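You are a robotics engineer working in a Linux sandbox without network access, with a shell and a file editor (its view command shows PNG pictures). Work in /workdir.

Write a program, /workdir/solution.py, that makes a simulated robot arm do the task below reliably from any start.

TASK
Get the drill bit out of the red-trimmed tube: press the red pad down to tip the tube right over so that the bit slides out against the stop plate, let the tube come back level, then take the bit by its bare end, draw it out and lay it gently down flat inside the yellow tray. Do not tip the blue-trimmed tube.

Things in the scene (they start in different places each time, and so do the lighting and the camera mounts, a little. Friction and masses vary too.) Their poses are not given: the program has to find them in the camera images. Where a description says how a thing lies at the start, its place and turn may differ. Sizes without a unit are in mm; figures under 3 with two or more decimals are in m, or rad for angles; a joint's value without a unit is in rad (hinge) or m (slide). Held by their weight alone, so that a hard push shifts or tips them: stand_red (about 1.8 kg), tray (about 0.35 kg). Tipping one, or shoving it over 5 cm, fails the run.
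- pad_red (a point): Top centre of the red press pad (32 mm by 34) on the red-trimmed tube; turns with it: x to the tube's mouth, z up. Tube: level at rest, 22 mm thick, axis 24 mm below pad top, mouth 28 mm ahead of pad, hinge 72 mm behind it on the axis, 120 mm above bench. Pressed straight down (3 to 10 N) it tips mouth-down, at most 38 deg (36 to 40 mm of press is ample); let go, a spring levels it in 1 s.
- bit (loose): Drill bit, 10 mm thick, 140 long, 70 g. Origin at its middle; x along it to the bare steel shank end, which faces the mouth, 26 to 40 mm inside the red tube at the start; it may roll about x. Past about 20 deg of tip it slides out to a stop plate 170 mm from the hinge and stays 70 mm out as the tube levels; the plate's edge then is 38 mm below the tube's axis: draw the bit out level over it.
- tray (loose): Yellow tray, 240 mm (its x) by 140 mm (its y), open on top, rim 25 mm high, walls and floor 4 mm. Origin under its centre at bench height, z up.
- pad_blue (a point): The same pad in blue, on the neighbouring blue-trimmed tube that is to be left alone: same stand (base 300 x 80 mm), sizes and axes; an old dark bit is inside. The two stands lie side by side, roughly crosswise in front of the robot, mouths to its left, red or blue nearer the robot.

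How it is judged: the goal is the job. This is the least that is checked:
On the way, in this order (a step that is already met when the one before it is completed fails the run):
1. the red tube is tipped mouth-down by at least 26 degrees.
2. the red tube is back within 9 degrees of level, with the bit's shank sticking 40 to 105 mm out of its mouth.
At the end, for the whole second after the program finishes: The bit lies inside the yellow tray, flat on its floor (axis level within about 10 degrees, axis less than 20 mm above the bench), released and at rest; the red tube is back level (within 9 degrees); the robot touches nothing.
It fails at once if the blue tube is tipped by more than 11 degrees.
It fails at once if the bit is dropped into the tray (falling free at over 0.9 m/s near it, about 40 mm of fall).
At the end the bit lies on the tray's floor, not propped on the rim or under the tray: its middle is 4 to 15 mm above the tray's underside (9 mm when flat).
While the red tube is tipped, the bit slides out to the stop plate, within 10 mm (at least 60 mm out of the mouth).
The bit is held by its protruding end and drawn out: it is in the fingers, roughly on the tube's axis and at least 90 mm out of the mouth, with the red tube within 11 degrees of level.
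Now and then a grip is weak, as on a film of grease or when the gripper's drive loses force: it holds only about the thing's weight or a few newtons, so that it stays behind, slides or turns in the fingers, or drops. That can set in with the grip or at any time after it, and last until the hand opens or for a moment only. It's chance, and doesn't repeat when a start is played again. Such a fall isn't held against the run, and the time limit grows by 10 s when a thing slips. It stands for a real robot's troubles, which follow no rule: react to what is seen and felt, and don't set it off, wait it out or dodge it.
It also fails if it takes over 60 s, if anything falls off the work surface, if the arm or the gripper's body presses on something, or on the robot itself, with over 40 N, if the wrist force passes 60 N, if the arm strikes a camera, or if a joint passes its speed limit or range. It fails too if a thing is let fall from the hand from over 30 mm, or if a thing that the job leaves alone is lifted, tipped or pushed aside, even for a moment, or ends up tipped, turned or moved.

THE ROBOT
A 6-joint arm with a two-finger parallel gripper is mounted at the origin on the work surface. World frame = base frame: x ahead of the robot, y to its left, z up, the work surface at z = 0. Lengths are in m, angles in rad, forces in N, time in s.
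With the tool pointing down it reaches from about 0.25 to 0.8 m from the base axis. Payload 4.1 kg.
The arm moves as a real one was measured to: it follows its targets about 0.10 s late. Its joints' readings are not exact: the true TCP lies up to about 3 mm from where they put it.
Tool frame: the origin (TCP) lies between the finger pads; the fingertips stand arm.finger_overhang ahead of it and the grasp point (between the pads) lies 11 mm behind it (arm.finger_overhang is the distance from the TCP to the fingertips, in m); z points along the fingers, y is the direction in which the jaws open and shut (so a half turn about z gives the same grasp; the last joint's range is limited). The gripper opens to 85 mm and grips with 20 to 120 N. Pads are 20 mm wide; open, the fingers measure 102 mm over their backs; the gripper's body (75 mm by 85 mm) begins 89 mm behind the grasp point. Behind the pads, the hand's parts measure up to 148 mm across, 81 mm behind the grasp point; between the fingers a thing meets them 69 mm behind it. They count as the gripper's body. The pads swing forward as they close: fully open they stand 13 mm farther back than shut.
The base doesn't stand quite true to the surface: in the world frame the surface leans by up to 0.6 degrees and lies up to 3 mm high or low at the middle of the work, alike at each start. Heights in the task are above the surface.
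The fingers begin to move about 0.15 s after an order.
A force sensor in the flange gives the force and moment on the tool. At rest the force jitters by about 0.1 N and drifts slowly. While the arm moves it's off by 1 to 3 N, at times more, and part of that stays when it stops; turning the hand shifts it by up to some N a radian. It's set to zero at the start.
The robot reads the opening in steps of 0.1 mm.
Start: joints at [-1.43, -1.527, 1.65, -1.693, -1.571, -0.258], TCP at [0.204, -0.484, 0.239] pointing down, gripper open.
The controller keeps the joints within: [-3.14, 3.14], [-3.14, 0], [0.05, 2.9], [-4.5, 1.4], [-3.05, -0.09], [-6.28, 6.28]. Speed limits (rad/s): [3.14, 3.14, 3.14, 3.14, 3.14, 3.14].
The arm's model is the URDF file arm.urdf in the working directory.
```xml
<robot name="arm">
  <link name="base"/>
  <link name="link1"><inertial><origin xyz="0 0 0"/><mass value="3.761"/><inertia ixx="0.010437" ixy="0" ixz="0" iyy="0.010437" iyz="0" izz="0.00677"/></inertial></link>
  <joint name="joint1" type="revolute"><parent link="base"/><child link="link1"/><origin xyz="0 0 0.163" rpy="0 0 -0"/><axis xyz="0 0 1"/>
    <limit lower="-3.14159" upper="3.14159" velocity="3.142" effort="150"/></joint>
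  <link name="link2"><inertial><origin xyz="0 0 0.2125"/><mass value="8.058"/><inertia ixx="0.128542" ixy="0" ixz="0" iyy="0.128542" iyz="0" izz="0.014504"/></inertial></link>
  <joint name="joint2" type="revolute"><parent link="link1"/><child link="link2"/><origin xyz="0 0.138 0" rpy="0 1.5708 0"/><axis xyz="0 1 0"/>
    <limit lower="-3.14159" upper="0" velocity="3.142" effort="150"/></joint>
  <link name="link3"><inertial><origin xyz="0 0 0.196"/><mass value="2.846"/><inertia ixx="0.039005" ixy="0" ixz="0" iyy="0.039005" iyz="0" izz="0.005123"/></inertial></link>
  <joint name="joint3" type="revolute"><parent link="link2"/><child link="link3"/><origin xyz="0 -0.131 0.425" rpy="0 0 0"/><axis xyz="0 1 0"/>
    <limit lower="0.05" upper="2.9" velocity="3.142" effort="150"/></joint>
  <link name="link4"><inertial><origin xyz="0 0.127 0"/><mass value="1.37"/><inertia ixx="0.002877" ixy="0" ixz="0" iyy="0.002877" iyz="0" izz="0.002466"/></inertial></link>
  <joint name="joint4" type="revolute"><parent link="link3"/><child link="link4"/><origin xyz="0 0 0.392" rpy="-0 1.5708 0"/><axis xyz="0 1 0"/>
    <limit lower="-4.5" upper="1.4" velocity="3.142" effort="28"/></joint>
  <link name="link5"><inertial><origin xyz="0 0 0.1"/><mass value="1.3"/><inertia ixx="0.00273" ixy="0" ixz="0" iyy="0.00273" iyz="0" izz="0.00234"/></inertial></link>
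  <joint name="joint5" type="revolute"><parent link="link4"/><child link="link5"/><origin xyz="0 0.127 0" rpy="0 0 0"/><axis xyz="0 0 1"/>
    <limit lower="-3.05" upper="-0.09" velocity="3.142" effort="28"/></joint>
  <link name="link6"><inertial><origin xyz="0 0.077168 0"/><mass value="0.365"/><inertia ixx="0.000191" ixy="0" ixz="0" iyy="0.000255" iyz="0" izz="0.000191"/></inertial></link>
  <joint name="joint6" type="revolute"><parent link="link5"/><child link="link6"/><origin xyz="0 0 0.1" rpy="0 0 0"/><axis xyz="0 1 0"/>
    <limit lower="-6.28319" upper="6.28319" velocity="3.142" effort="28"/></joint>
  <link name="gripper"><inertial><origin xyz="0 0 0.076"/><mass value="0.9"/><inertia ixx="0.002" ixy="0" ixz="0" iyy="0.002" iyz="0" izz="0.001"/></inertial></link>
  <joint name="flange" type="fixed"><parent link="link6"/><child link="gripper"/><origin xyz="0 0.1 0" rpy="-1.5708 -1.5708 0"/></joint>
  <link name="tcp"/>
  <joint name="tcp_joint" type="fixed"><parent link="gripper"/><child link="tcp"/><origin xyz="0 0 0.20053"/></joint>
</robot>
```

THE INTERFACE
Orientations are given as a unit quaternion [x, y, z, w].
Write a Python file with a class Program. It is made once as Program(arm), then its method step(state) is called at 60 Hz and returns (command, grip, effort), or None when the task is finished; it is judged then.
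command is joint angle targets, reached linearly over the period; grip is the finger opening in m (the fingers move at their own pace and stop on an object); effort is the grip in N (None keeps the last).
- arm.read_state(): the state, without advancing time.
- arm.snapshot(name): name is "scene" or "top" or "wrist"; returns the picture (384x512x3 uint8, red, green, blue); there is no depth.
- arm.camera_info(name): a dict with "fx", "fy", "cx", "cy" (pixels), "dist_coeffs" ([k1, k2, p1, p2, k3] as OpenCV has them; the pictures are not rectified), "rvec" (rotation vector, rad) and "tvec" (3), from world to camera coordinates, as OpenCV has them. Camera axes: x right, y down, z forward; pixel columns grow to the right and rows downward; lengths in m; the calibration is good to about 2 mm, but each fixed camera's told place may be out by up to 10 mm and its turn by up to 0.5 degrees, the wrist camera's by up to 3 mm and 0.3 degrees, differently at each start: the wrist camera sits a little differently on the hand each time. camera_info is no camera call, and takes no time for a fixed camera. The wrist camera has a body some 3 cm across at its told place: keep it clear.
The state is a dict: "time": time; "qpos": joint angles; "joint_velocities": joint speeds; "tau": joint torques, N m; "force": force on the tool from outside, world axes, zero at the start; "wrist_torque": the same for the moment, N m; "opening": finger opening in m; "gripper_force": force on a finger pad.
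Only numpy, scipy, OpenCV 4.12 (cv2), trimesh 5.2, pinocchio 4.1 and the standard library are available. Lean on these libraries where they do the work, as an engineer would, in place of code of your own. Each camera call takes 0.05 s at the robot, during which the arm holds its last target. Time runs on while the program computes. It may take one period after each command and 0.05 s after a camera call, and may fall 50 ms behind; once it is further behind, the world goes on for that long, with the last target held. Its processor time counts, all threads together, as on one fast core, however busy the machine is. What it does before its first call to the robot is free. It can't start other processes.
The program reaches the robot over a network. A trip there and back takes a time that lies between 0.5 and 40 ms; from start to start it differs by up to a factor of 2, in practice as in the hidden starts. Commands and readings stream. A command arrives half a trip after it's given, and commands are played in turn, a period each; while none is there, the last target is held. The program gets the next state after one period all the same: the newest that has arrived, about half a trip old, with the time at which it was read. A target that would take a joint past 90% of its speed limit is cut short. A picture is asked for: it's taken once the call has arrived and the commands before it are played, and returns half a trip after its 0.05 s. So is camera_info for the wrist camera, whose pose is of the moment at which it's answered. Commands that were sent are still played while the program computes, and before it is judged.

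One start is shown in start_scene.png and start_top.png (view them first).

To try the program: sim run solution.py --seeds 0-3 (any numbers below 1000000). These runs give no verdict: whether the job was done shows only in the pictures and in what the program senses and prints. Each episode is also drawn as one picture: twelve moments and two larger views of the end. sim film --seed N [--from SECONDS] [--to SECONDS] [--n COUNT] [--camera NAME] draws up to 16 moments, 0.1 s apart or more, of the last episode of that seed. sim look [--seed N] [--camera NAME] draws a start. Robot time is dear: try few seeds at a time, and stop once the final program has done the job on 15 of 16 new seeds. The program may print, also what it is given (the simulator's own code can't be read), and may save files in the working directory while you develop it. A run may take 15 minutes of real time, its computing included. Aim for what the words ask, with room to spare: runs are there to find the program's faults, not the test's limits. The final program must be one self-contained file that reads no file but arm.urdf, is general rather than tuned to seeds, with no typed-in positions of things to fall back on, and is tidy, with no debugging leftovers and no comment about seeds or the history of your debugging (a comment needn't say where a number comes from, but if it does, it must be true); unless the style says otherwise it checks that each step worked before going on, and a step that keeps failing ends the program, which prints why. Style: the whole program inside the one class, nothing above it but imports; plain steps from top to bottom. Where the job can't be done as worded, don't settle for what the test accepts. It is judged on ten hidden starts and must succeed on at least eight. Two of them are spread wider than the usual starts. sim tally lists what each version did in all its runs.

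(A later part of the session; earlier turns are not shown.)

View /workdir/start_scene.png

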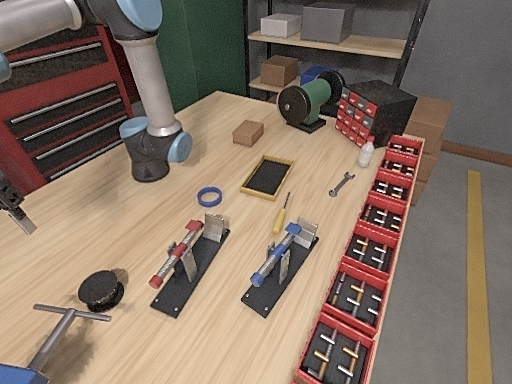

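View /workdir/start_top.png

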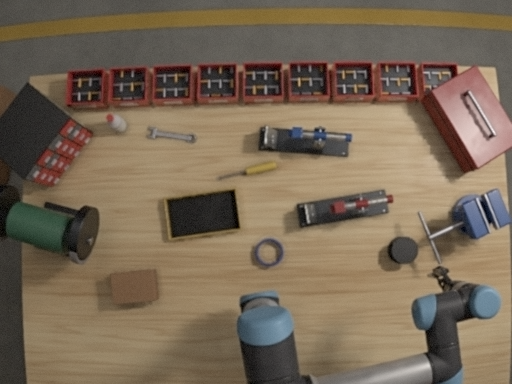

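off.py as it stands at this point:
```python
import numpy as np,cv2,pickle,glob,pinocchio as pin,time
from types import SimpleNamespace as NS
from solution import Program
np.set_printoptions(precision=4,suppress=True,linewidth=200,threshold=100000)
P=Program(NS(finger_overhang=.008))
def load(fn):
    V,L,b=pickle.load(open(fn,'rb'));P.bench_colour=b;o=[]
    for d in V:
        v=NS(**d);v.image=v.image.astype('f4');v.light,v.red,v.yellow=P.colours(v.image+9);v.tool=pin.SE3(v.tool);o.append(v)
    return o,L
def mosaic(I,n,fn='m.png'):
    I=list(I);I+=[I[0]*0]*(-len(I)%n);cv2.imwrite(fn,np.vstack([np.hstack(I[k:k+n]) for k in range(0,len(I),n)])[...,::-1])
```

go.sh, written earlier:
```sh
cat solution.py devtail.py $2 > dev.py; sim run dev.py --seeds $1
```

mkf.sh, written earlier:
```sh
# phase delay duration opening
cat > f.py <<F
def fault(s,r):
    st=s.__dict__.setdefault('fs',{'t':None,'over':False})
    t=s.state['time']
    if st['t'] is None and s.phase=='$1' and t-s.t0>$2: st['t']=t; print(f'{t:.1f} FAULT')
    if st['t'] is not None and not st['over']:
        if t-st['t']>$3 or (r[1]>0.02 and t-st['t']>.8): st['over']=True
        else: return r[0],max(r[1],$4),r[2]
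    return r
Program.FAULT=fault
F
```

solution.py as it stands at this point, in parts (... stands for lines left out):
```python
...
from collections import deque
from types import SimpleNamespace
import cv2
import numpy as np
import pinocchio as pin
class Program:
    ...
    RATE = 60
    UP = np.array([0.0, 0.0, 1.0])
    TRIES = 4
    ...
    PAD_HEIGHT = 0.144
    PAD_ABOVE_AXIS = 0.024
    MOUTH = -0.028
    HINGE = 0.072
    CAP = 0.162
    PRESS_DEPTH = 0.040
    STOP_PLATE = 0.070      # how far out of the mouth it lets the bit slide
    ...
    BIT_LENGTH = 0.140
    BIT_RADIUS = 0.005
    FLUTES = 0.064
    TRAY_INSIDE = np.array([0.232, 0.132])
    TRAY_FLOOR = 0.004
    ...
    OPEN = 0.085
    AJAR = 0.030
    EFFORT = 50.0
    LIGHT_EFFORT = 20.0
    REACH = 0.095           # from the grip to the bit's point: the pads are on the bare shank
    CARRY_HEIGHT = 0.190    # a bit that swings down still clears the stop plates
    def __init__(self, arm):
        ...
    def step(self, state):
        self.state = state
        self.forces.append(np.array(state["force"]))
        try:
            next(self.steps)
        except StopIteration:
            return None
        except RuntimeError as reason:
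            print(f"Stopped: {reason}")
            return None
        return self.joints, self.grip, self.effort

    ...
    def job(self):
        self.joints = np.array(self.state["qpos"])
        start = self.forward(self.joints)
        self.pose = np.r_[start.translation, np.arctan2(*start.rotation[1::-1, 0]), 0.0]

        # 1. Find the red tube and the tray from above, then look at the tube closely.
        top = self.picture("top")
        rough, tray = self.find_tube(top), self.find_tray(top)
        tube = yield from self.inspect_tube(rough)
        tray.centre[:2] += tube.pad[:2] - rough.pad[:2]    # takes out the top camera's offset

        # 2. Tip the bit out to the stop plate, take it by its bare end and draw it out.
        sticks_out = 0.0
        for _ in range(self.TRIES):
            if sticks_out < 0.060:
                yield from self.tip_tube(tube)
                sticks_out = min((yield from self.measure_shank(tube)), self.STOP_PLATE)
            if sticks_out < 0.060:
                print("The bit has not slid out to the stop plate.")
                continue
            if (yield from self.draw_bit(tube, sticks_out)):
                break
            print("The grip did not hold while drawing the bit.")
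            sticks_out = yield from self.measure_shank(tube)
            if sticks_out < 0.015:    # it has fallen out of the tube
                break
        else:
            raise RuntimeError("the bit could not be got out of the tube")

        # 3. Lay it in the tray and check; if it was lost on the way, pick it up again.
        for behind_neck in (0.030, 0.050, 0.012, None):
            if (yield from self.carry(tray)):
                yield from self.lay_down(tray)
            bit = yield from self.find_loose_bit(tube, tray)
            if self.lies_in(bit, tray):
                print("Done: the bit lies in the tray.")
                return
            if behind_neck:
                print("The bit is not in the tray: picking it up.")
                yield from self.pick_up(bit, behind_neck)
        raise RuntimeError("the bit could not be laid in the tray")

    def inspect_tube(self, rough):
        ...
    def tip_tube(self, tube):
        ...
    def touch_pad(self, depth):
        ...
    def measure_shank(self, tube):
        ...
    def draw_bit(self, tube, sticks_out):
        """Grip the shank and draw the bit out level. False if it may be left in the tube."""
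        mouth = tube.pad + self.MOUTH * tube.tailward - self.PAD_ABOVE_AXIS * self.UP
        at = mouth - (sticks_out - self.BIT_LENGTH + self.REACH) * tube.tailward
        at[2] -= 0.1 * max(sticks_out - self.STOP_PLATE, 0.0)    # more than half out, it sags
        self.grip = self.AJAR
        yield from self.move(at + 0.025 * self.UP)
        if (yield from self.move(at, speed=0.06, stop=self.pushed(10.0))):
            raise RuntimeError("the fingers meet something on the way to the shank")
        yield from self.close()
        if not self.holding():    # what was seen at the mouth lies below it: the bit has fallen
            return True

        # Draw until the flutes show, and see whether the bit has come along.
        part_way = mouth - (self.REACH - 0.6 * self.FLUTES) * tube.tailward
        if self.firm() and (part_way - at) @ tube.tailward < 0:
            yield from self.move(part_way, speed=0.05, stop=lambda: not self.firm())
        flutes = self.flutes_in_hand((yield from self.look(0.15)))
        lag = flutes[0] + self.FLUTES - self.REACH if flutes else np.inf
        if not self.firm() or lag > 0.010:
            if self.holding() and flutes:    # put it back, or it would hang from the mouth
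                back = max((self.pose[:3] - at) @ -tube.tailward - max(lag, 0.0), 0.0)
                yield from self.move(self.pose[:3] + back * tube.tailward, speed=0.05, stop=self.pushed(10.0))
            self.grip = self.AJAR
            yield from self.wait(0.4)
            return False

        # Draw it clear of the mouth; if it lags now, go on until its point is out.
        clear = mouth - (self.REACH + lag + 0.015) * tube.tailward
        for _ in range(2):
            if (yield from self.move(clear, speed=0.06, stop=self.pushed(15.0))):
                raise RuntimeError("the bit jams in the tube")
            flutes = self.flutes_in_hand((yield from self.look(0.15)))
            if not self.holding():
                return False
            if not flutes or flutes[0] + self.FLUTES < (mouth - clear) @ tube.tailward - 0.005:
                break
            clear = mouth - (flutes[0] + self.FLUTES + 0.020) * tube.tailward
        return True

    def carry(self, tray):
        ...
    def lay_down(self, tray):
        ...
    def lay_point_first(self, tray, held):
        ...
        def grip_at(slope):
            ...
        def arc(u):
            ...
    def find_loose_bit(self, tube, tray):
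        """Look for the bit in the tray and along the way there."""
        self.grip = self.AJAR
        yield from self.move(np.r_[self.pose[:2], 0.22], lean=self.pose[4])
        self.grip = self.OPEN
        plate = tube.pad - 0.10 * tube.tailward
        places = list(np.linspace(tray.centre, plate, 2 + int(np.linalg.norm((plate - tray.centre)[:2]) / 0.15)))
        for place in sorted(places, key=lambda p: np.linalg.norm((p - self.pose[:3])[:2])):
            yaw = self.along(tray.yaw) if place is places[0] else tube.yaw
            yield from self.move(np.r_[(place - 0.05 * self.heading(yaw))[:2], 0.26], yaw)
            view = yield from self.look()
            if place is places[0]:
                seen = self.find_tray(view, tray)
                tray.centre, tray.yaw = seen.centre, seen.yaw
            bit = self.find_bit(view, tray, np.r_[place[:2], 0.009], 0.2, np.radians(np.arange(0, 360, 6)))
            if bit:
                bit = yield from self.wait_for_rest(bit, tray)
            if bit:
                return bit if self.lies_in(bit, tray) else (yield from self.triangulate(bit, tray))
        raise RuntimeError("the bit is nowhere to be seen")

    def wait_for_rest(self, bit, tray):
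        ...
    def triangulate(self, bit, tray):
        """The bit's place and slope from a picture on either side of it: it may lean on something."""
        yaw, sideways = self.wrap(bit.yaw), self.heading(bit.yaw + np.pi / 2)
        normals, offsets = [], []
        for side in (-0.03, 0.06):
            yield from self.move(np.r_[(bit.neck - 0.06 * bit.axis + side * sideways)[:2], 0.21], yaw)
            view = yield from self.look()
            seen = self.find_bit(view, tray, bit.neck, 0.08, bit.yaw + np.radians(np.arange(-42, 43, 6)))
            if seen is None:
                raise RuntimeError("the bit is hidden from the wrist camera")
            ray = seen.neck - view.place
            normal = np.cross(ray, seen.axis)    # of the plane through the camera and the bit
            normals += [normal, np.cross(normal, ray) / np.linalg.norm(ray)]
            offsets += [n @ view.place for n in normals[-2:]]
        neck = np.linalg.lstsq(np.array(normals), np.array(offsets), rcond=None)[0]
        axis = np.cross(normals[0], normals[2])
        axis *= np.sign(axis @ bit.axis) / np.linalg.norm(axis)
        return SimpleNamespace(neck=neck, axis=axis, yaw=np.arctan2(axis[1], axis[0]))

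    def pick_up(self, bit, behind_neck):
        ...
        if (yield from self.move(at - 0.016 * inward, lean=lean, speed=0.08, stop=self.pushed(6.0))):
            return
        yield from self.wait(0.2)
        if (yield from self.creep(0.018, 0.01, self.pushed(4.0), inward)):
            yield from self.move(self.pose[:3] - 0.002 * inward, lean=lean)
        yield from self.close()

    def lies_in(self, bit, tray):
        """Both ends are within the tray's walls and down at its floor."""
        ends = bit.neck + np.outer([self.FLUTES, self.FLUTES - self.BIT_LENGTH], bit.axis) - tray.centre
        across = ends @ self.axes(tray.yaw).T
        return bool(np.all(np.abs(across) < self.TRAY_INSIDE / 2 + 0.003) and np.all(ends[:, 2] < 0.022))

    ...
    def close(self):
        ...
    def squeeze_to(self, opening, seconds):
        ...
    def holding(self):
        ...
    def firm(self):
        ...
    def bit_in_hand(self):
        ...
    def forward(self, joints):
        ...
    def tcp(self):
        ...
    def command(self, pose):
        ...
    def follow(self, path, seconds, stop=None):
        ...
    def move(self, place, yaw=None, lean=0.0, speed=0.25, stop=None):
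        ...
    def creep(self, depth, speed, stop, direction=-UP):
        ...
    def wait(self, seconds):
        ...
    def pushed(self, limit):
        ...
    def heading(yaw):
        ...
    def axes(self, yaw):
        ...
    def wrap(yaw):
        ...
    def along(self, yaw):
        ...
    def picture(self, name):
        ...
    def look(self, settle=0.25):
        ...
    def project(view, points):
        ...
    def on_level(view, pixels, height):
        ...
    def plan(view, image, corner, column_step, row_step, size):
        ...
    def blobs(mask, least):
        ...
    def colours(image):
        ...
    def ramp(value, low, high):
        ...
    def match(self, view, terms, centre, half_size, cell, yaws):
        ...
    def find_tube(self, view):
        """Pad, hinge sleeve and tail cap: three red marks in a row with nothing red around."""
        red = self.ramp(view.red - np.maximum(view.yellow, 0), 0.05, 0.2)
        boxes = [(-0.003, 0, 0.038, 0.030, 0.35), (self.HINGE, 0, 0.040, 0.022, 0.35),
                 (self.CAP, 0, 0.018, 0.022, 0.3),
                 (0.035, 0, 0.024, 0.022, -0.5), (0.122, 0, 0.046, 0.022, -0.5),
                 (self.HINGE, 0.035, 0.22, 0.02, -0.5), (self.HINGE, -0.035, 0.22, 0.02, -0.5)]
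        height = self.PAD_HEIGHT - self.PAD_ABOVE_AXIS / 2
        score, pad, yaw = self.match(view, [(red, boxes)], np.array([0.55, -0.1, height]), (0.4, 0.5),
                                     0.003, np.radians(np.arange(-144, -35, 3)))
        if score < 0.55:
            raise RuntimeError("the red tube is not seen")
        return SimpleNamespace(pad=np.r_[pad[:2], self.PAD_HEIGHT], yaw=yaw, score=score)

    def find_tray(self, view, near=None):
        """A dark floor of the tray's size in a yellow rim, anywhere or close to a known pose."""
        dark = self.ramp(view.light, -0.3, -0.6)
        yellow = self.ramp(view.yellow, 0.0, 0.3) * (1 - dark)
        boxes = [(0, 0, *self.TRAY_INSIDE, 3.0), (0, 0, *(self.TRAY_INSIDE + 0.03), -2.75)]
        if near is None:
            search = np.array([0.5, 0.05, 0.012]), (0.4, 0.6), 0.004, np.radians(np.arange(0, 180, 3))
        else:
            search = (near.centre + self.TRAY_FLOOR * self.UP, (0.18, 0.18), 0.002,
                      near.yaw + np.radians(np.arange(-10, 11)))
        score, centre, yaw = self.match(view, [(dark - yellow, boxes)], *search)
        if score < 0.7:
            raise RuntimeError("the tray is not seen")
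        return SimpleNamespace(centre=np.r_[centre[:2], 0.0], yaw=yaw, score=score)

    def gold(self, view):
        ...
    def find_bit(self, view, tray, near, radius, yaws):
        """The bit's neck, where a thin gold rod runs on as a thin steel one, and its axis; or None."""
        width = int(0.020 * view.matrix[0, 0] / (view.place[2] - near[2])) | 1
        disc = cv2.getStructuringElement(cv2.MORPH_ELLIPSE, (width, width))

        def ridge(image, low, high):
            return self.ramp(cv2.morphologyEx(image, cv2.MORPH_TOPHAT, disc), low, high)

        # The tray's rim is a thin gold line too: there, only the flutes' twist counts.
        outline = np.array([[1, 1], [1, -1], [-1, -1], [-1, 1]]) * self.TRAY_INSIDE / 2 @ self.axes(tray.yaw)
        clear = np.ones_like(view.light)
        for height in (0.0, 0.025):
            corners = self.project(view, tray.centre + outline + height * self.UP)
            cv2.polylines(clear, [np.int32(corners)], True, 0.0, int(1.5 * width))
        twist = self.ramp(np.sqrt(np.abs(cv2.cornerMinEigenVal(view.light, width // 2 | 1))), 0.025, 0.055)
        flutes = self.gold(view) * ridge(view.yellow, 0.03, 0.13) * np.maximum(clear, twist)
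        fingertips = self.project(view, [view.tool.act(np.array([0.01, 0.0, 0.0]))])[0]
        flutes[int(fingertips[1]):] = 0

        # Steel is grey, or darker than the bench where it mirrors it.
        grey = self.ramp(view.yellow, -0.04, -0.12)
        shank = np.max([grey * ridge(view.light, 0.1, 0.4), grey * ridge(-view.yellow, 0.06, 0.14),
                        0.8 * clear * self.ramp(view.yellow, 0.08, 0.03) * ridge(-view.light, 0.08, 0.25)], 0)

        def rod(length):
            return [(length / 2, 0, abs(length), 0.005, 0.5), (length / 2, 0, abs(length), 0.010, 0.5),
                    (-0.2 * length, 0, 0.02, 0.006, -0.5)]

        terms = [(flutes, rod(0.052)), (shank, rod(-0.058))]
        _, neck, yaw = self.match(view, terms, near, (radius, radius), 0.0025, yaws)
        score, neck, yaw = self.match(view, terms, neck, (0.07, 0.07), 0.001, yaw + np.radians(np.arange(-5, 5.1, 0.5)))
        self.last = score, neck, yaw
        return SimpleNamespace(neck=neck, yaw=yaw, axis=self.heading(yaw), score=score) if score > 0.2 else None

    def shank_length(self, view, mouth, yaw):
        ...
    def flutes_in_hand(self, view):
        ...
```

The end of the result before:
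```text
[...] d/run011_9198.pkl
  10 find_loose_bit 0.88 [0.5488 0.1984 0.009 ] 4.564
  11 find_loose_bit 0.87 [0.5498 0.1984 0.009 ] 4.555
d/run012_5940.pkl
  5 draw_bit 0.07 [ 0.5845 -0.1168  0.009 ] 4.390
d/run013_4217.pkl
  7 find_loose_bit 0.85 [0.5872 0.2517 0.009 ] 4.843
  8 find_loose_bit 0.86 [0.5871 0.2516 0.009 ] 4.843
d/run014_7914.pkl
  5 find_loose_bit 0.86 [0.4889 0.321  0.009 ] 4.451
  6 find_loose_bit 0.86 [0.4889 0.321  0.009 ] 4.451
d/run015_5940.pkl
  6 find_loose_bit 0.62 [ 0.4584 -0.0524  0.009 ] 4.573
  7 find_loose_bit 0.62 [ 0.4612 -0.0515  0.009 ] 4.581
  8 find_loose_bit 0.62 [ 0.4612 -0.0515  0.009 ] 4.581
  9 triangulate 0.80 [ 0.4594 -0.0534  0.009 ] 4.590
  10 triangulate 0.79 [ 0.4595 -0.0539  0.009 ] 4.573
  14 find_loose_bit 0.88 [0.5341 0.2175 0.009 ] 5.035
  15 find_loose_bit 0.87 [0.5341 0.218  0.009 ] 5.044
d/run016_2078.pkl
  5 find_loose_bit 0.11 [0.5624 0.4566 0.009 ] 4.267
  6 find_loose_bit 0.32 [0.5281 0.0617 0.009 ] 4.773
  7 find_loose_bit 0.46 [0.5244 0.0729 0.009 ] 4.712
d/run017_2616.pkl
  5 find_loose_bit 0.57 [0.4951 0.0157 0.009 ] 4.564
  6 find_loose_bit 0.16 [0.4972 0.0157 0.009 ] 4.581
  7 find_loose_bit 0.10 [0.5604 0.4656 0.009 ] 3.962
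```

```bash
cd /workdir; python - <<'E'
s=open('solution.py').read()
def rep(a,b):
    global s
    assert a in s,a
    s=s.replace(a,b)
rep("if score > 0.2 else","if score > 0.3 else")
rep('''            if bit:
                return bit if self.lies_in(bit, tray) else (yield from self.triangulate(bit, tray))
''','''            if bit and not self.lies_in(bit, tray, 0.008):
                bit = yield from self.triangulate(bit, tray)
            if bit:
                return bit
''')
rep('''                raise RuntimeError("the bit is hidden from the wrist camera")''','''                return None''')
rep("either side of it: it may lean on something.","either side, as it may be propped up; or None.")
rep("def lies_in(self, bit, tray):","def lies_in(self, bit, tray, margin=-0.004):")
rep("self.TRAY_INSIDE / 2 + 0.003","self.TRAY_INSIDE / 2 - margin")
open('solution.py','w').write(s)
E
sh mkf.sh carry 0.0 1 0.012; sh go.sh 14 f.py; sh mkf.sh draw_bit 2.45 1 0.012; sh go.sh 15 f.py;  sh mkf.sh carry 1.6 1 0.0104; sh go.sh 16 f.py
```

```text
seed 14: ran (38.73 s, 1.92 s of it while the program computed)
  peaks (forces smoothed over 0.04 s; joint_speed as a share of its limit): {'wrist_N': 13.43, 'joint_speed': 0.4}
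  printed:
    0.0 find_tube pad=[0.549, -0.066, 0.144] yaw=-1.4661 score=0.9622
    0.0 find_tray centre=[0.484, 0.33, 0.0] yaw=1.5708 score=1.1416
    2.6 inspect_tube pad=[0.5499, -0.0754, 0.144] yaw=-1.4558 
    4.5 touch_pad [0.5499, -0.0754, 0.1515] 
    8.8 touch_pad [0.5499, -0.0754, 0.1515] 
    9.8 shank_length 0.069
    11.5 close None open=0.0048 gf=51 dF=[-0.5  0.4  0.7]
    12.3 flutes_in_hand [0.03, 0.055]
    13.4 flutes_in_hand [0.03, 0.093]
    13.4 draw_bit True open=0.0048 gf=51 dF=[ 0.1  0.4 -1.2]
    13.5 FAULT
    15.6 carry False open=0.0000 gf=0 dF=[ 0.3 -0.2  1. ]
    16.6 find_tray centre=[0.4869, 0.3246, 0.0] yaw=1.5708 score=1.2237
    16.6 find_bit None
    17.8 find_bit None
    18.9 find_bit neck=[0.5281, 0.0628, 0.009] yaw=4.7647 axis=[0.0523, -0.9986, 0.0] score=0.5904
    19.6 find_bit neck=[0.5271, 0.0628, 0.009] yaw=4.756 axis=[0.0436, -0.999, 0.0] score=0.5915
    20.4 find_bit neck=[0.5296, 0.0688, 0.009] yaw=4.7909 axis=[0.0785, -0.9969, 0.0] score=0.5144
    21.4 find_bit neck=[0.5181, 0.0673, 0.009] yaw=4.5989 axis=[-0.1132, -0.9936, 0.0] score=0.5875
    21.4 triangulate neck=[0.5277, 0.0663, 0.0525] axis=[0.0377, -0.8169, 0.5756] yaw=-1.5247 
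    21.4 find_loose_bit neck=[0.5277, 0.0663, 0.0525] axis=[0.0377, -0.8169, 0.5756] yaw=-1.5247 
    The bit is not in the tray: picking it up.
    27.4 close None open=0.0052 gf=50 dF=[-0.2  0.5  0.7]
    30.2 carry True open=0.0052 gf=50 dF=[-0.1  0.8 -2.3]
    30.7 flutes_in_hand [0.028, 0.092]
    30.7 bit_in_hand reach=0.092 droop=0.0 
    31.7 flutes_in_hand [0.027, 0.092]
    31.7 bit_in_hand reach=0.092 droop=-0.1 
    32.5 flutes_in_hand [0.027, 0.092]
    32.5 bit_in_hand reach=0.092 droop=-0.1 
    35.1 lay_down None z=0.0144
    36.6 find_tray centre=[0.4869, 0.3246, 0.0] yaw=1.5708 score=1.1895
    36.6 find_bit neck=[0.4879, 0.3206, 0.009] yaw=4.7124 axis=[-0.0, -1.0, 0.0] score=0.8394
    37.3 find_bit neck=[0.4879, 0.3206, 0.009] yaw=4.7124 axis=[-0.0, -1.0, 0.0] score=0.8499
    37.3 find_loose_bit neck=[0.4879, 0.3206, 0.009] yaw=4.7124 axis=[-0.0, -1.0, 0.0] score=0.8499 
    Done: the bit lies in the tray.
    d/run018_2078.pkl
seed 14 drawn, picture: /workdir/pics/film_19_14.png
1 run
seed 15: ran (34.29 s, 1.3 s of it while the program computed)
  peaks (forces smoothed over 0.04 s; joint_speed as a share of its limit): {'wrist_N': 15.58, 'joint_speed': 0.51}
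  printed:
    0.0 find_tube pad=[0.465, -0.138, 0.144] yaw=-1.7279 score=0.9444
    0.0 find_tray centre=[0.464, 0.346, 0.0] yaw=1.4661 score=1.0753
    2.2 inspect_tube pad=[0.4689, -0.1409, 0.144] yaw=-1.6976 
    4.0 touch_pad [0.4689, -0.1409, 0.1521] 
    8.4 touch_pad [0.4689, -0.1409, 0.152] 
    9.3 shank_length 0.068
    11.0 close None open=0.0048 gf=51 dF=[-0.7  0.2  0.9]
    11.8 flutes_in_hand [0.03, 0.056]
    12.6 FAULT
    12.9 flutes_in_hand [0.031, 0.064]
    12.9 draw_bit True open=0.0120 gf=0 dF=[-0.   0.1 -0.6]
    13.6 carry False open=0.0000 gf=0 dF=[-0.5  0.1  0.5]
    14.5 find_bit neck=[0.495, 0.0158, 0.009] yaw=4.5466 axis=[-0.165, -0.9863, 0.0] score=0.5466
    15.1 find_bit neck=[0.495, 0.0168, 0.009] yaw=4.5466 axis=[-0.165, -0.9863, 0.0] score=0.5506
    16.1 find_bit neck=[0.495, 0.0153, 0.009] yaw=4.5728 axis=[-0.1392, -0.9903, 0.0] score=0.6737
    17.1 find_bit neck=[0.494, 0.0143, 0.009] yaw=4.5379 axis=[-0.1736, -0.9848, 0.0] score=0.681
    17.1 triangulate neck=[0.4948, 0.0146, 0.0125] axis=[-0.1432, -0.9791, 0.1445] yaw=-1.7161 
    17.1 find_loose_bit neck=[0.4948, 0.0146, 0.0125] axis=[-0.1432, -0.9791, 0.1445] yaw=-1.7161 
    The bit is not in the tray: picking it up.
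    22.4 close None open=0.0052 gf=50 dF=[ 2.3 -0.8 -6.4]
    25.7 carry True open=0.0052 gf=49 dF=[ 0.4  0.2 -2.8]
    26.2 flutes_in_hand [0.029, 0.089]
    26.2 bit_in_hand reach=0.092 droop=0.2 
    27.3 flutes_in_hand [0.029, 0.089]
    27.3 bit_in_hand reach=0.092 droop=0.2 
    28.1 flutes_in_hand [0.029, 0.089]
    28.1 bit_in_hand reach=0.092 droop=0.2 
    30.7 lay_down None z=0.0145
    32.1 find_tray centre=[0.4719, 0.3431, 0.0] yaw=1.4835 score=1.2214
    32.1 find_bit neck=[0.4719, 0.3396, 0.009] yaw=4.6164 axis=[-0.0958, -0.9954, 0.0] score=0.8262
    32.8 find_bit neck=[0.4719, 0.3396, 0.009] yaw=4.6164 axis=[-0.0958, -0.9954, 0.0] score=0.8293
    32.8 find_loose_bit neck=[0.4719, 0.3396, 0.009] yaw=4.6164 axis=[-0.0958, -0.9954, 0.0] score=0.8293 
    Done: the bit lies in the tray.
    d/run019_2616.pkl
seed 15 drawn, picture: /workdir/pics/film_20_15.png
1 run
seed 16: ran (37.12 s, 1.65 s of it while the program computed)
  peaks (forces smoothed over 0.04 s; joint_speed as a share of its limit): {'wrist_N': 12.92, 'joint_speed': 0.46}
  printed:
    0.0 find_tube pad=[0.51, -0.117, 0.144] yaw=-1.6232 score=0.978
    0.0 find_tray centre=[0.368, 0.35, 0.0] yaw=1.8326 score=0.8886
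    2.4 inspect_tube pad=[0.5218, -0.1067, 0.144] yaw=-1.611 
    4.2 touch_pad [0.5218, -0.1067, 0.1517] 
    8.6 touch_pad [0.5218, -0.1067, 0.1517] 
    9.5 shank_length 0.068
    11.2 close None open=0.0048 gf=51 dF=[-0.2  0.7  1.5]
    12.1 flutes_in_hand [0.029, 0.056]
    13.1 flutes_in_hand [0.029, 0.093]
    13.1 draw_bit True open=0.0048 gf=51 dF=[ 0.2 -0.2 -0.9]
    14.8 FAULT
    15.9 carry False open=0.0000 gf=0 dF=[0.7 0.3 1. ]
    16.9 find_tray centre=[0.3778, 0.3603, 0.0] yaw=1.85 score=1.2263
    16.9 find_bit None
    18.2 find_bit neck=[0.5069, 0.209, 0.009] yaw=4.6077 axis=[-0.1045, -0.9945, 0.0] score=0.5839
    18.8 find_bit neck=[0.5069, 0.209, 0.009] yaw=4.6077 axis=[-0.1045, -0.9945, 0.0] score=0.5824
    19.7 find_bit neck=[0.5079, 0.209, 0.009] yaw=4.5989 axis=[-0.1132, -0.9936, 0.0] score=0.5371
    20.7 find_bit neck=[0.5079, 0.2075, 0.009] yaw=4.6077 axis=[-0.1045, -0.9945, 0.0] score=0.6282
    20.7 triangulate neck=[0.5079, 0.2082, 0.0085] axis=[-0.1117, -0.9931, -0.0371] yaw=-1.6828 
    20.7 find_loose_bit neck=[0.5079, 0.2082, 0.0085] axis=[-0.1117, -0.9931, -0.0371] yaw=-1.6828 
    The bit is not in the tray: picking it up.
    26.2 close None open=0.0047 gf=51 dF=[ 1.6  0.7 -3.9]
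    28.8 carry True open=0.0047 gf=50 dF=[ 1.7  0.6 -3.9]
    29.3 flutes_in_hand [0.029, 0.092]
    29.3 bit_in_hand reach=0.092 droop=0.04 
    30.4 flutes_in_hand [0.029, 0.092]
    30.4 bit_in_hand reach=0.092 droop=0.04 
    31.2 flutes_in_hand [0.03, 0.092]
    31.2 bit_in_hand reach=0.094 droop=0.14 
    33.5 lay_down None z=0.0170
    35.0 find_tray centre=[0.3778, 0.3603, 0.0] yaw=1.85 score=1.1922
    35.0 find_bit neck=[0.3793, 0.3573, 0.009] yaw=5.0178 axis=[0.3007, -0.9537, 0.0] score=0.7959
    35.6 find_bit neck=[0.3793, 0.3573, 0.009] yaw=5.0091 axis=[0.2924, -0.9563, 0.0] score=0.7988
    35.6 find_loose_bit neck=[0.3793, 0.3573, 0.009] yaw=5.0091 axis=[0.2924, -0.9563, 0.0] score=0.7988 
    Done: the bit lies in the tray.
    d/run020_5699.pkl
seed 16 drawn, picture: /workdir/pics/film_21_16.png
1 run
```

```bash
cd /workdir; python - <<'E'
s=open('solution.py').read()
def rep(a,b):
    global s
    assert a in s,a
    s=s.replace(a,b)
rep("(self.REACH + lag + 0.015)","(self.REACH + max(lag, 0.0) + 0.015)")
rep('''        if score < 0.7:
            raise RuntimeError("the tray is not seen")
        return SimpleNamespace(centre=np.r_[centre[:2], 0.0], yaw=yaw, score=score)''','''        return SimpleNamespace(centre=np.r_[centre[:2], 0.0], yaw=yaw, score=score) if score > 0.65 else None''')
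rep('''        if score < 0.55:
            raise RuntimeError("the red tube is not seen")
        return SimpleNamespace(pad=np.r_[pad[:2], self.PAD_HEIGHT], yaw=yaw, score=score)''','''        return SimpleNamespace(pad=np.r_[pad[:2], self.PAD_HEIGHT], yaw=yaw, score=score) if score > 0.55 else None''')
rep('''        tube = yield from self.inspect_tube(rough)
''','''        if rough is None or tray is None:
            raise RuntimeError(f"the top camera does not see the {'tray' if rough else 'red tube'}")
        tube = yield from self.inspect_tube(rough)
''')
rep("seen = self.find_tray(view, tray)","seen = self.find_tray(view, tray) or tray")
open('solution.py','w').write(s)
E
for s in $(seq 100 123); do sim look --seed $s --camera top; done | awk '{print $2}' > looks.txt
cat > t8.py <<'E'
from off import *
D=pickle.load(open('d/p0.pkl','rb'));O=[]
for f in open('looks.txt').read().split():
    im=cv2.imread(f)[...,::-1].copy();P.arm=NS(snapshot=lambda n:im,camera_info=lambda n:D['top'][1],read_state=lambda:{'qpos':np.zeros(6)});v=P.picture('x')
    a,b=P.find_tube(v),P.find_tray(v);print(a.pad,'%.2f %.2f'%(a.yaw,a.score),b.centre,'%.2f %.2f'%(b.yaw,b.score))
    for p,q in((a.pad,a.pad+.16*P.heading(a.yaw)),(b.centre,b.centre+.11*P.heading(b.yaw))):
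        u=P.project(v,[p,q]).astype(int);cv2.line(im,tuple(u[0]),tuple(u[1]),(0,255,0),1)
    O.append(im[50:290,70:450])
mosaic(O,4)
E
python t8.py; sim film --seed 16 --from 4.2 --to 8.6 --n 8
```

View /workdir/m.png

View /workdir/pics/film_21_16.png

```text
[ 0.549 -0.192  0.144] -1.73 0.95 [0.432 0.354 0.   ] 1.83 1.04
[ 0.606 -0.108  0.144] -1.57 0.98 [0.516 0.21  0.   ] 1.57 1.14
[ 0.495 -0.219  0.144] -1.62 0.93 [0.516 0.314 0.   ] 1.83 1.07
[ 0.651 -0.087  0.144] -1.47 0.97 [0.384 0.198 0.   ] 1.41 1.06
[ 0.432 -0.048  0.144] -1.73 0.98 [0.564 0.33  0.   ] 1.57 1.12
[ 0.495 -0.018  0.144] -1.57 0.98 [0.564 0.266 0.   ] 1.73 1.05
[ 0.642 -0.153  0.144] -1.62 0.96 [0.548 0.338 0.   ] 1.31 1.13
[ 0.501 -0.243  0.144] -1.52 0.96 [0.452 0.25  0.   ] 1.41 1.03
[ 0.396 -0.228  0.144] -1.57 0.97 [0.524 0.15  0.   ] 1.36 1.06
[ 0.576 -0.309  0.144] -1.57 0.97 [0.416 0.226 0.   ] 1.62 1.15
[ 0.573 -0.069  0.144] -1.57 0.99 [0.488 0.23  0.   ] 1.73 1.05
[ 0.504 -0.264  0.144] -1.52 0.94 [0.46  0.334 0.   ] 1.78 1.06
[ 0.564 -0.168  0.144] -1.73 0.97 [0.556 0.254 0.   ] 1.36 1.13
[ 0.417 -0.303  0.144] -1.52 0.96 [0.584 0.226 0.   ] 1.78 1.08
[ 0.51  -0.249  0.144] -1.52 0.95 [0.44 0.35 0.  ] 1.57 0.99
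[ 0.516 -0.237  0.144] -1.47 0.95 [0.528 0.234 0.   ] 1.41 1.08
[ 0.435 -0.21   0.144] -1.41 0.76 [0.46 0.33 0.  ] 1.73 1.09
[ 0.444 -0.216  0.144] -1.62 0.97 [0.372 0.278 0.   ] 1.83 1.12
[ 0.681 -0.096  0.144] -1.52 0.98 [0.504 0.33  0.   ] 1.83 1.11
[ 0.429 -0.099  0.144] -1.68 0.96 [0.372 0.234 0.   ] 1.62 1.05
[ 0.408 -0.303  0.144] -1.52 0.97 [0.5   0.282 0.   ] 1.36 1.13
[ 0.468 -0.132  0.144] -1.57 0.92 [0.38  0.302 0.   ] 1.68 1.02
[ 0.51  -0.246  0.144] -1.62 0.87 [0.496 0.342 0.   ] 1.68 1.10
[ 0.621 -0.231  0.144] -1.68 0.97 [0.424 0.146 0.   ] 1.41 1.11
picture: /workdir/pics/part_2_16.png
```

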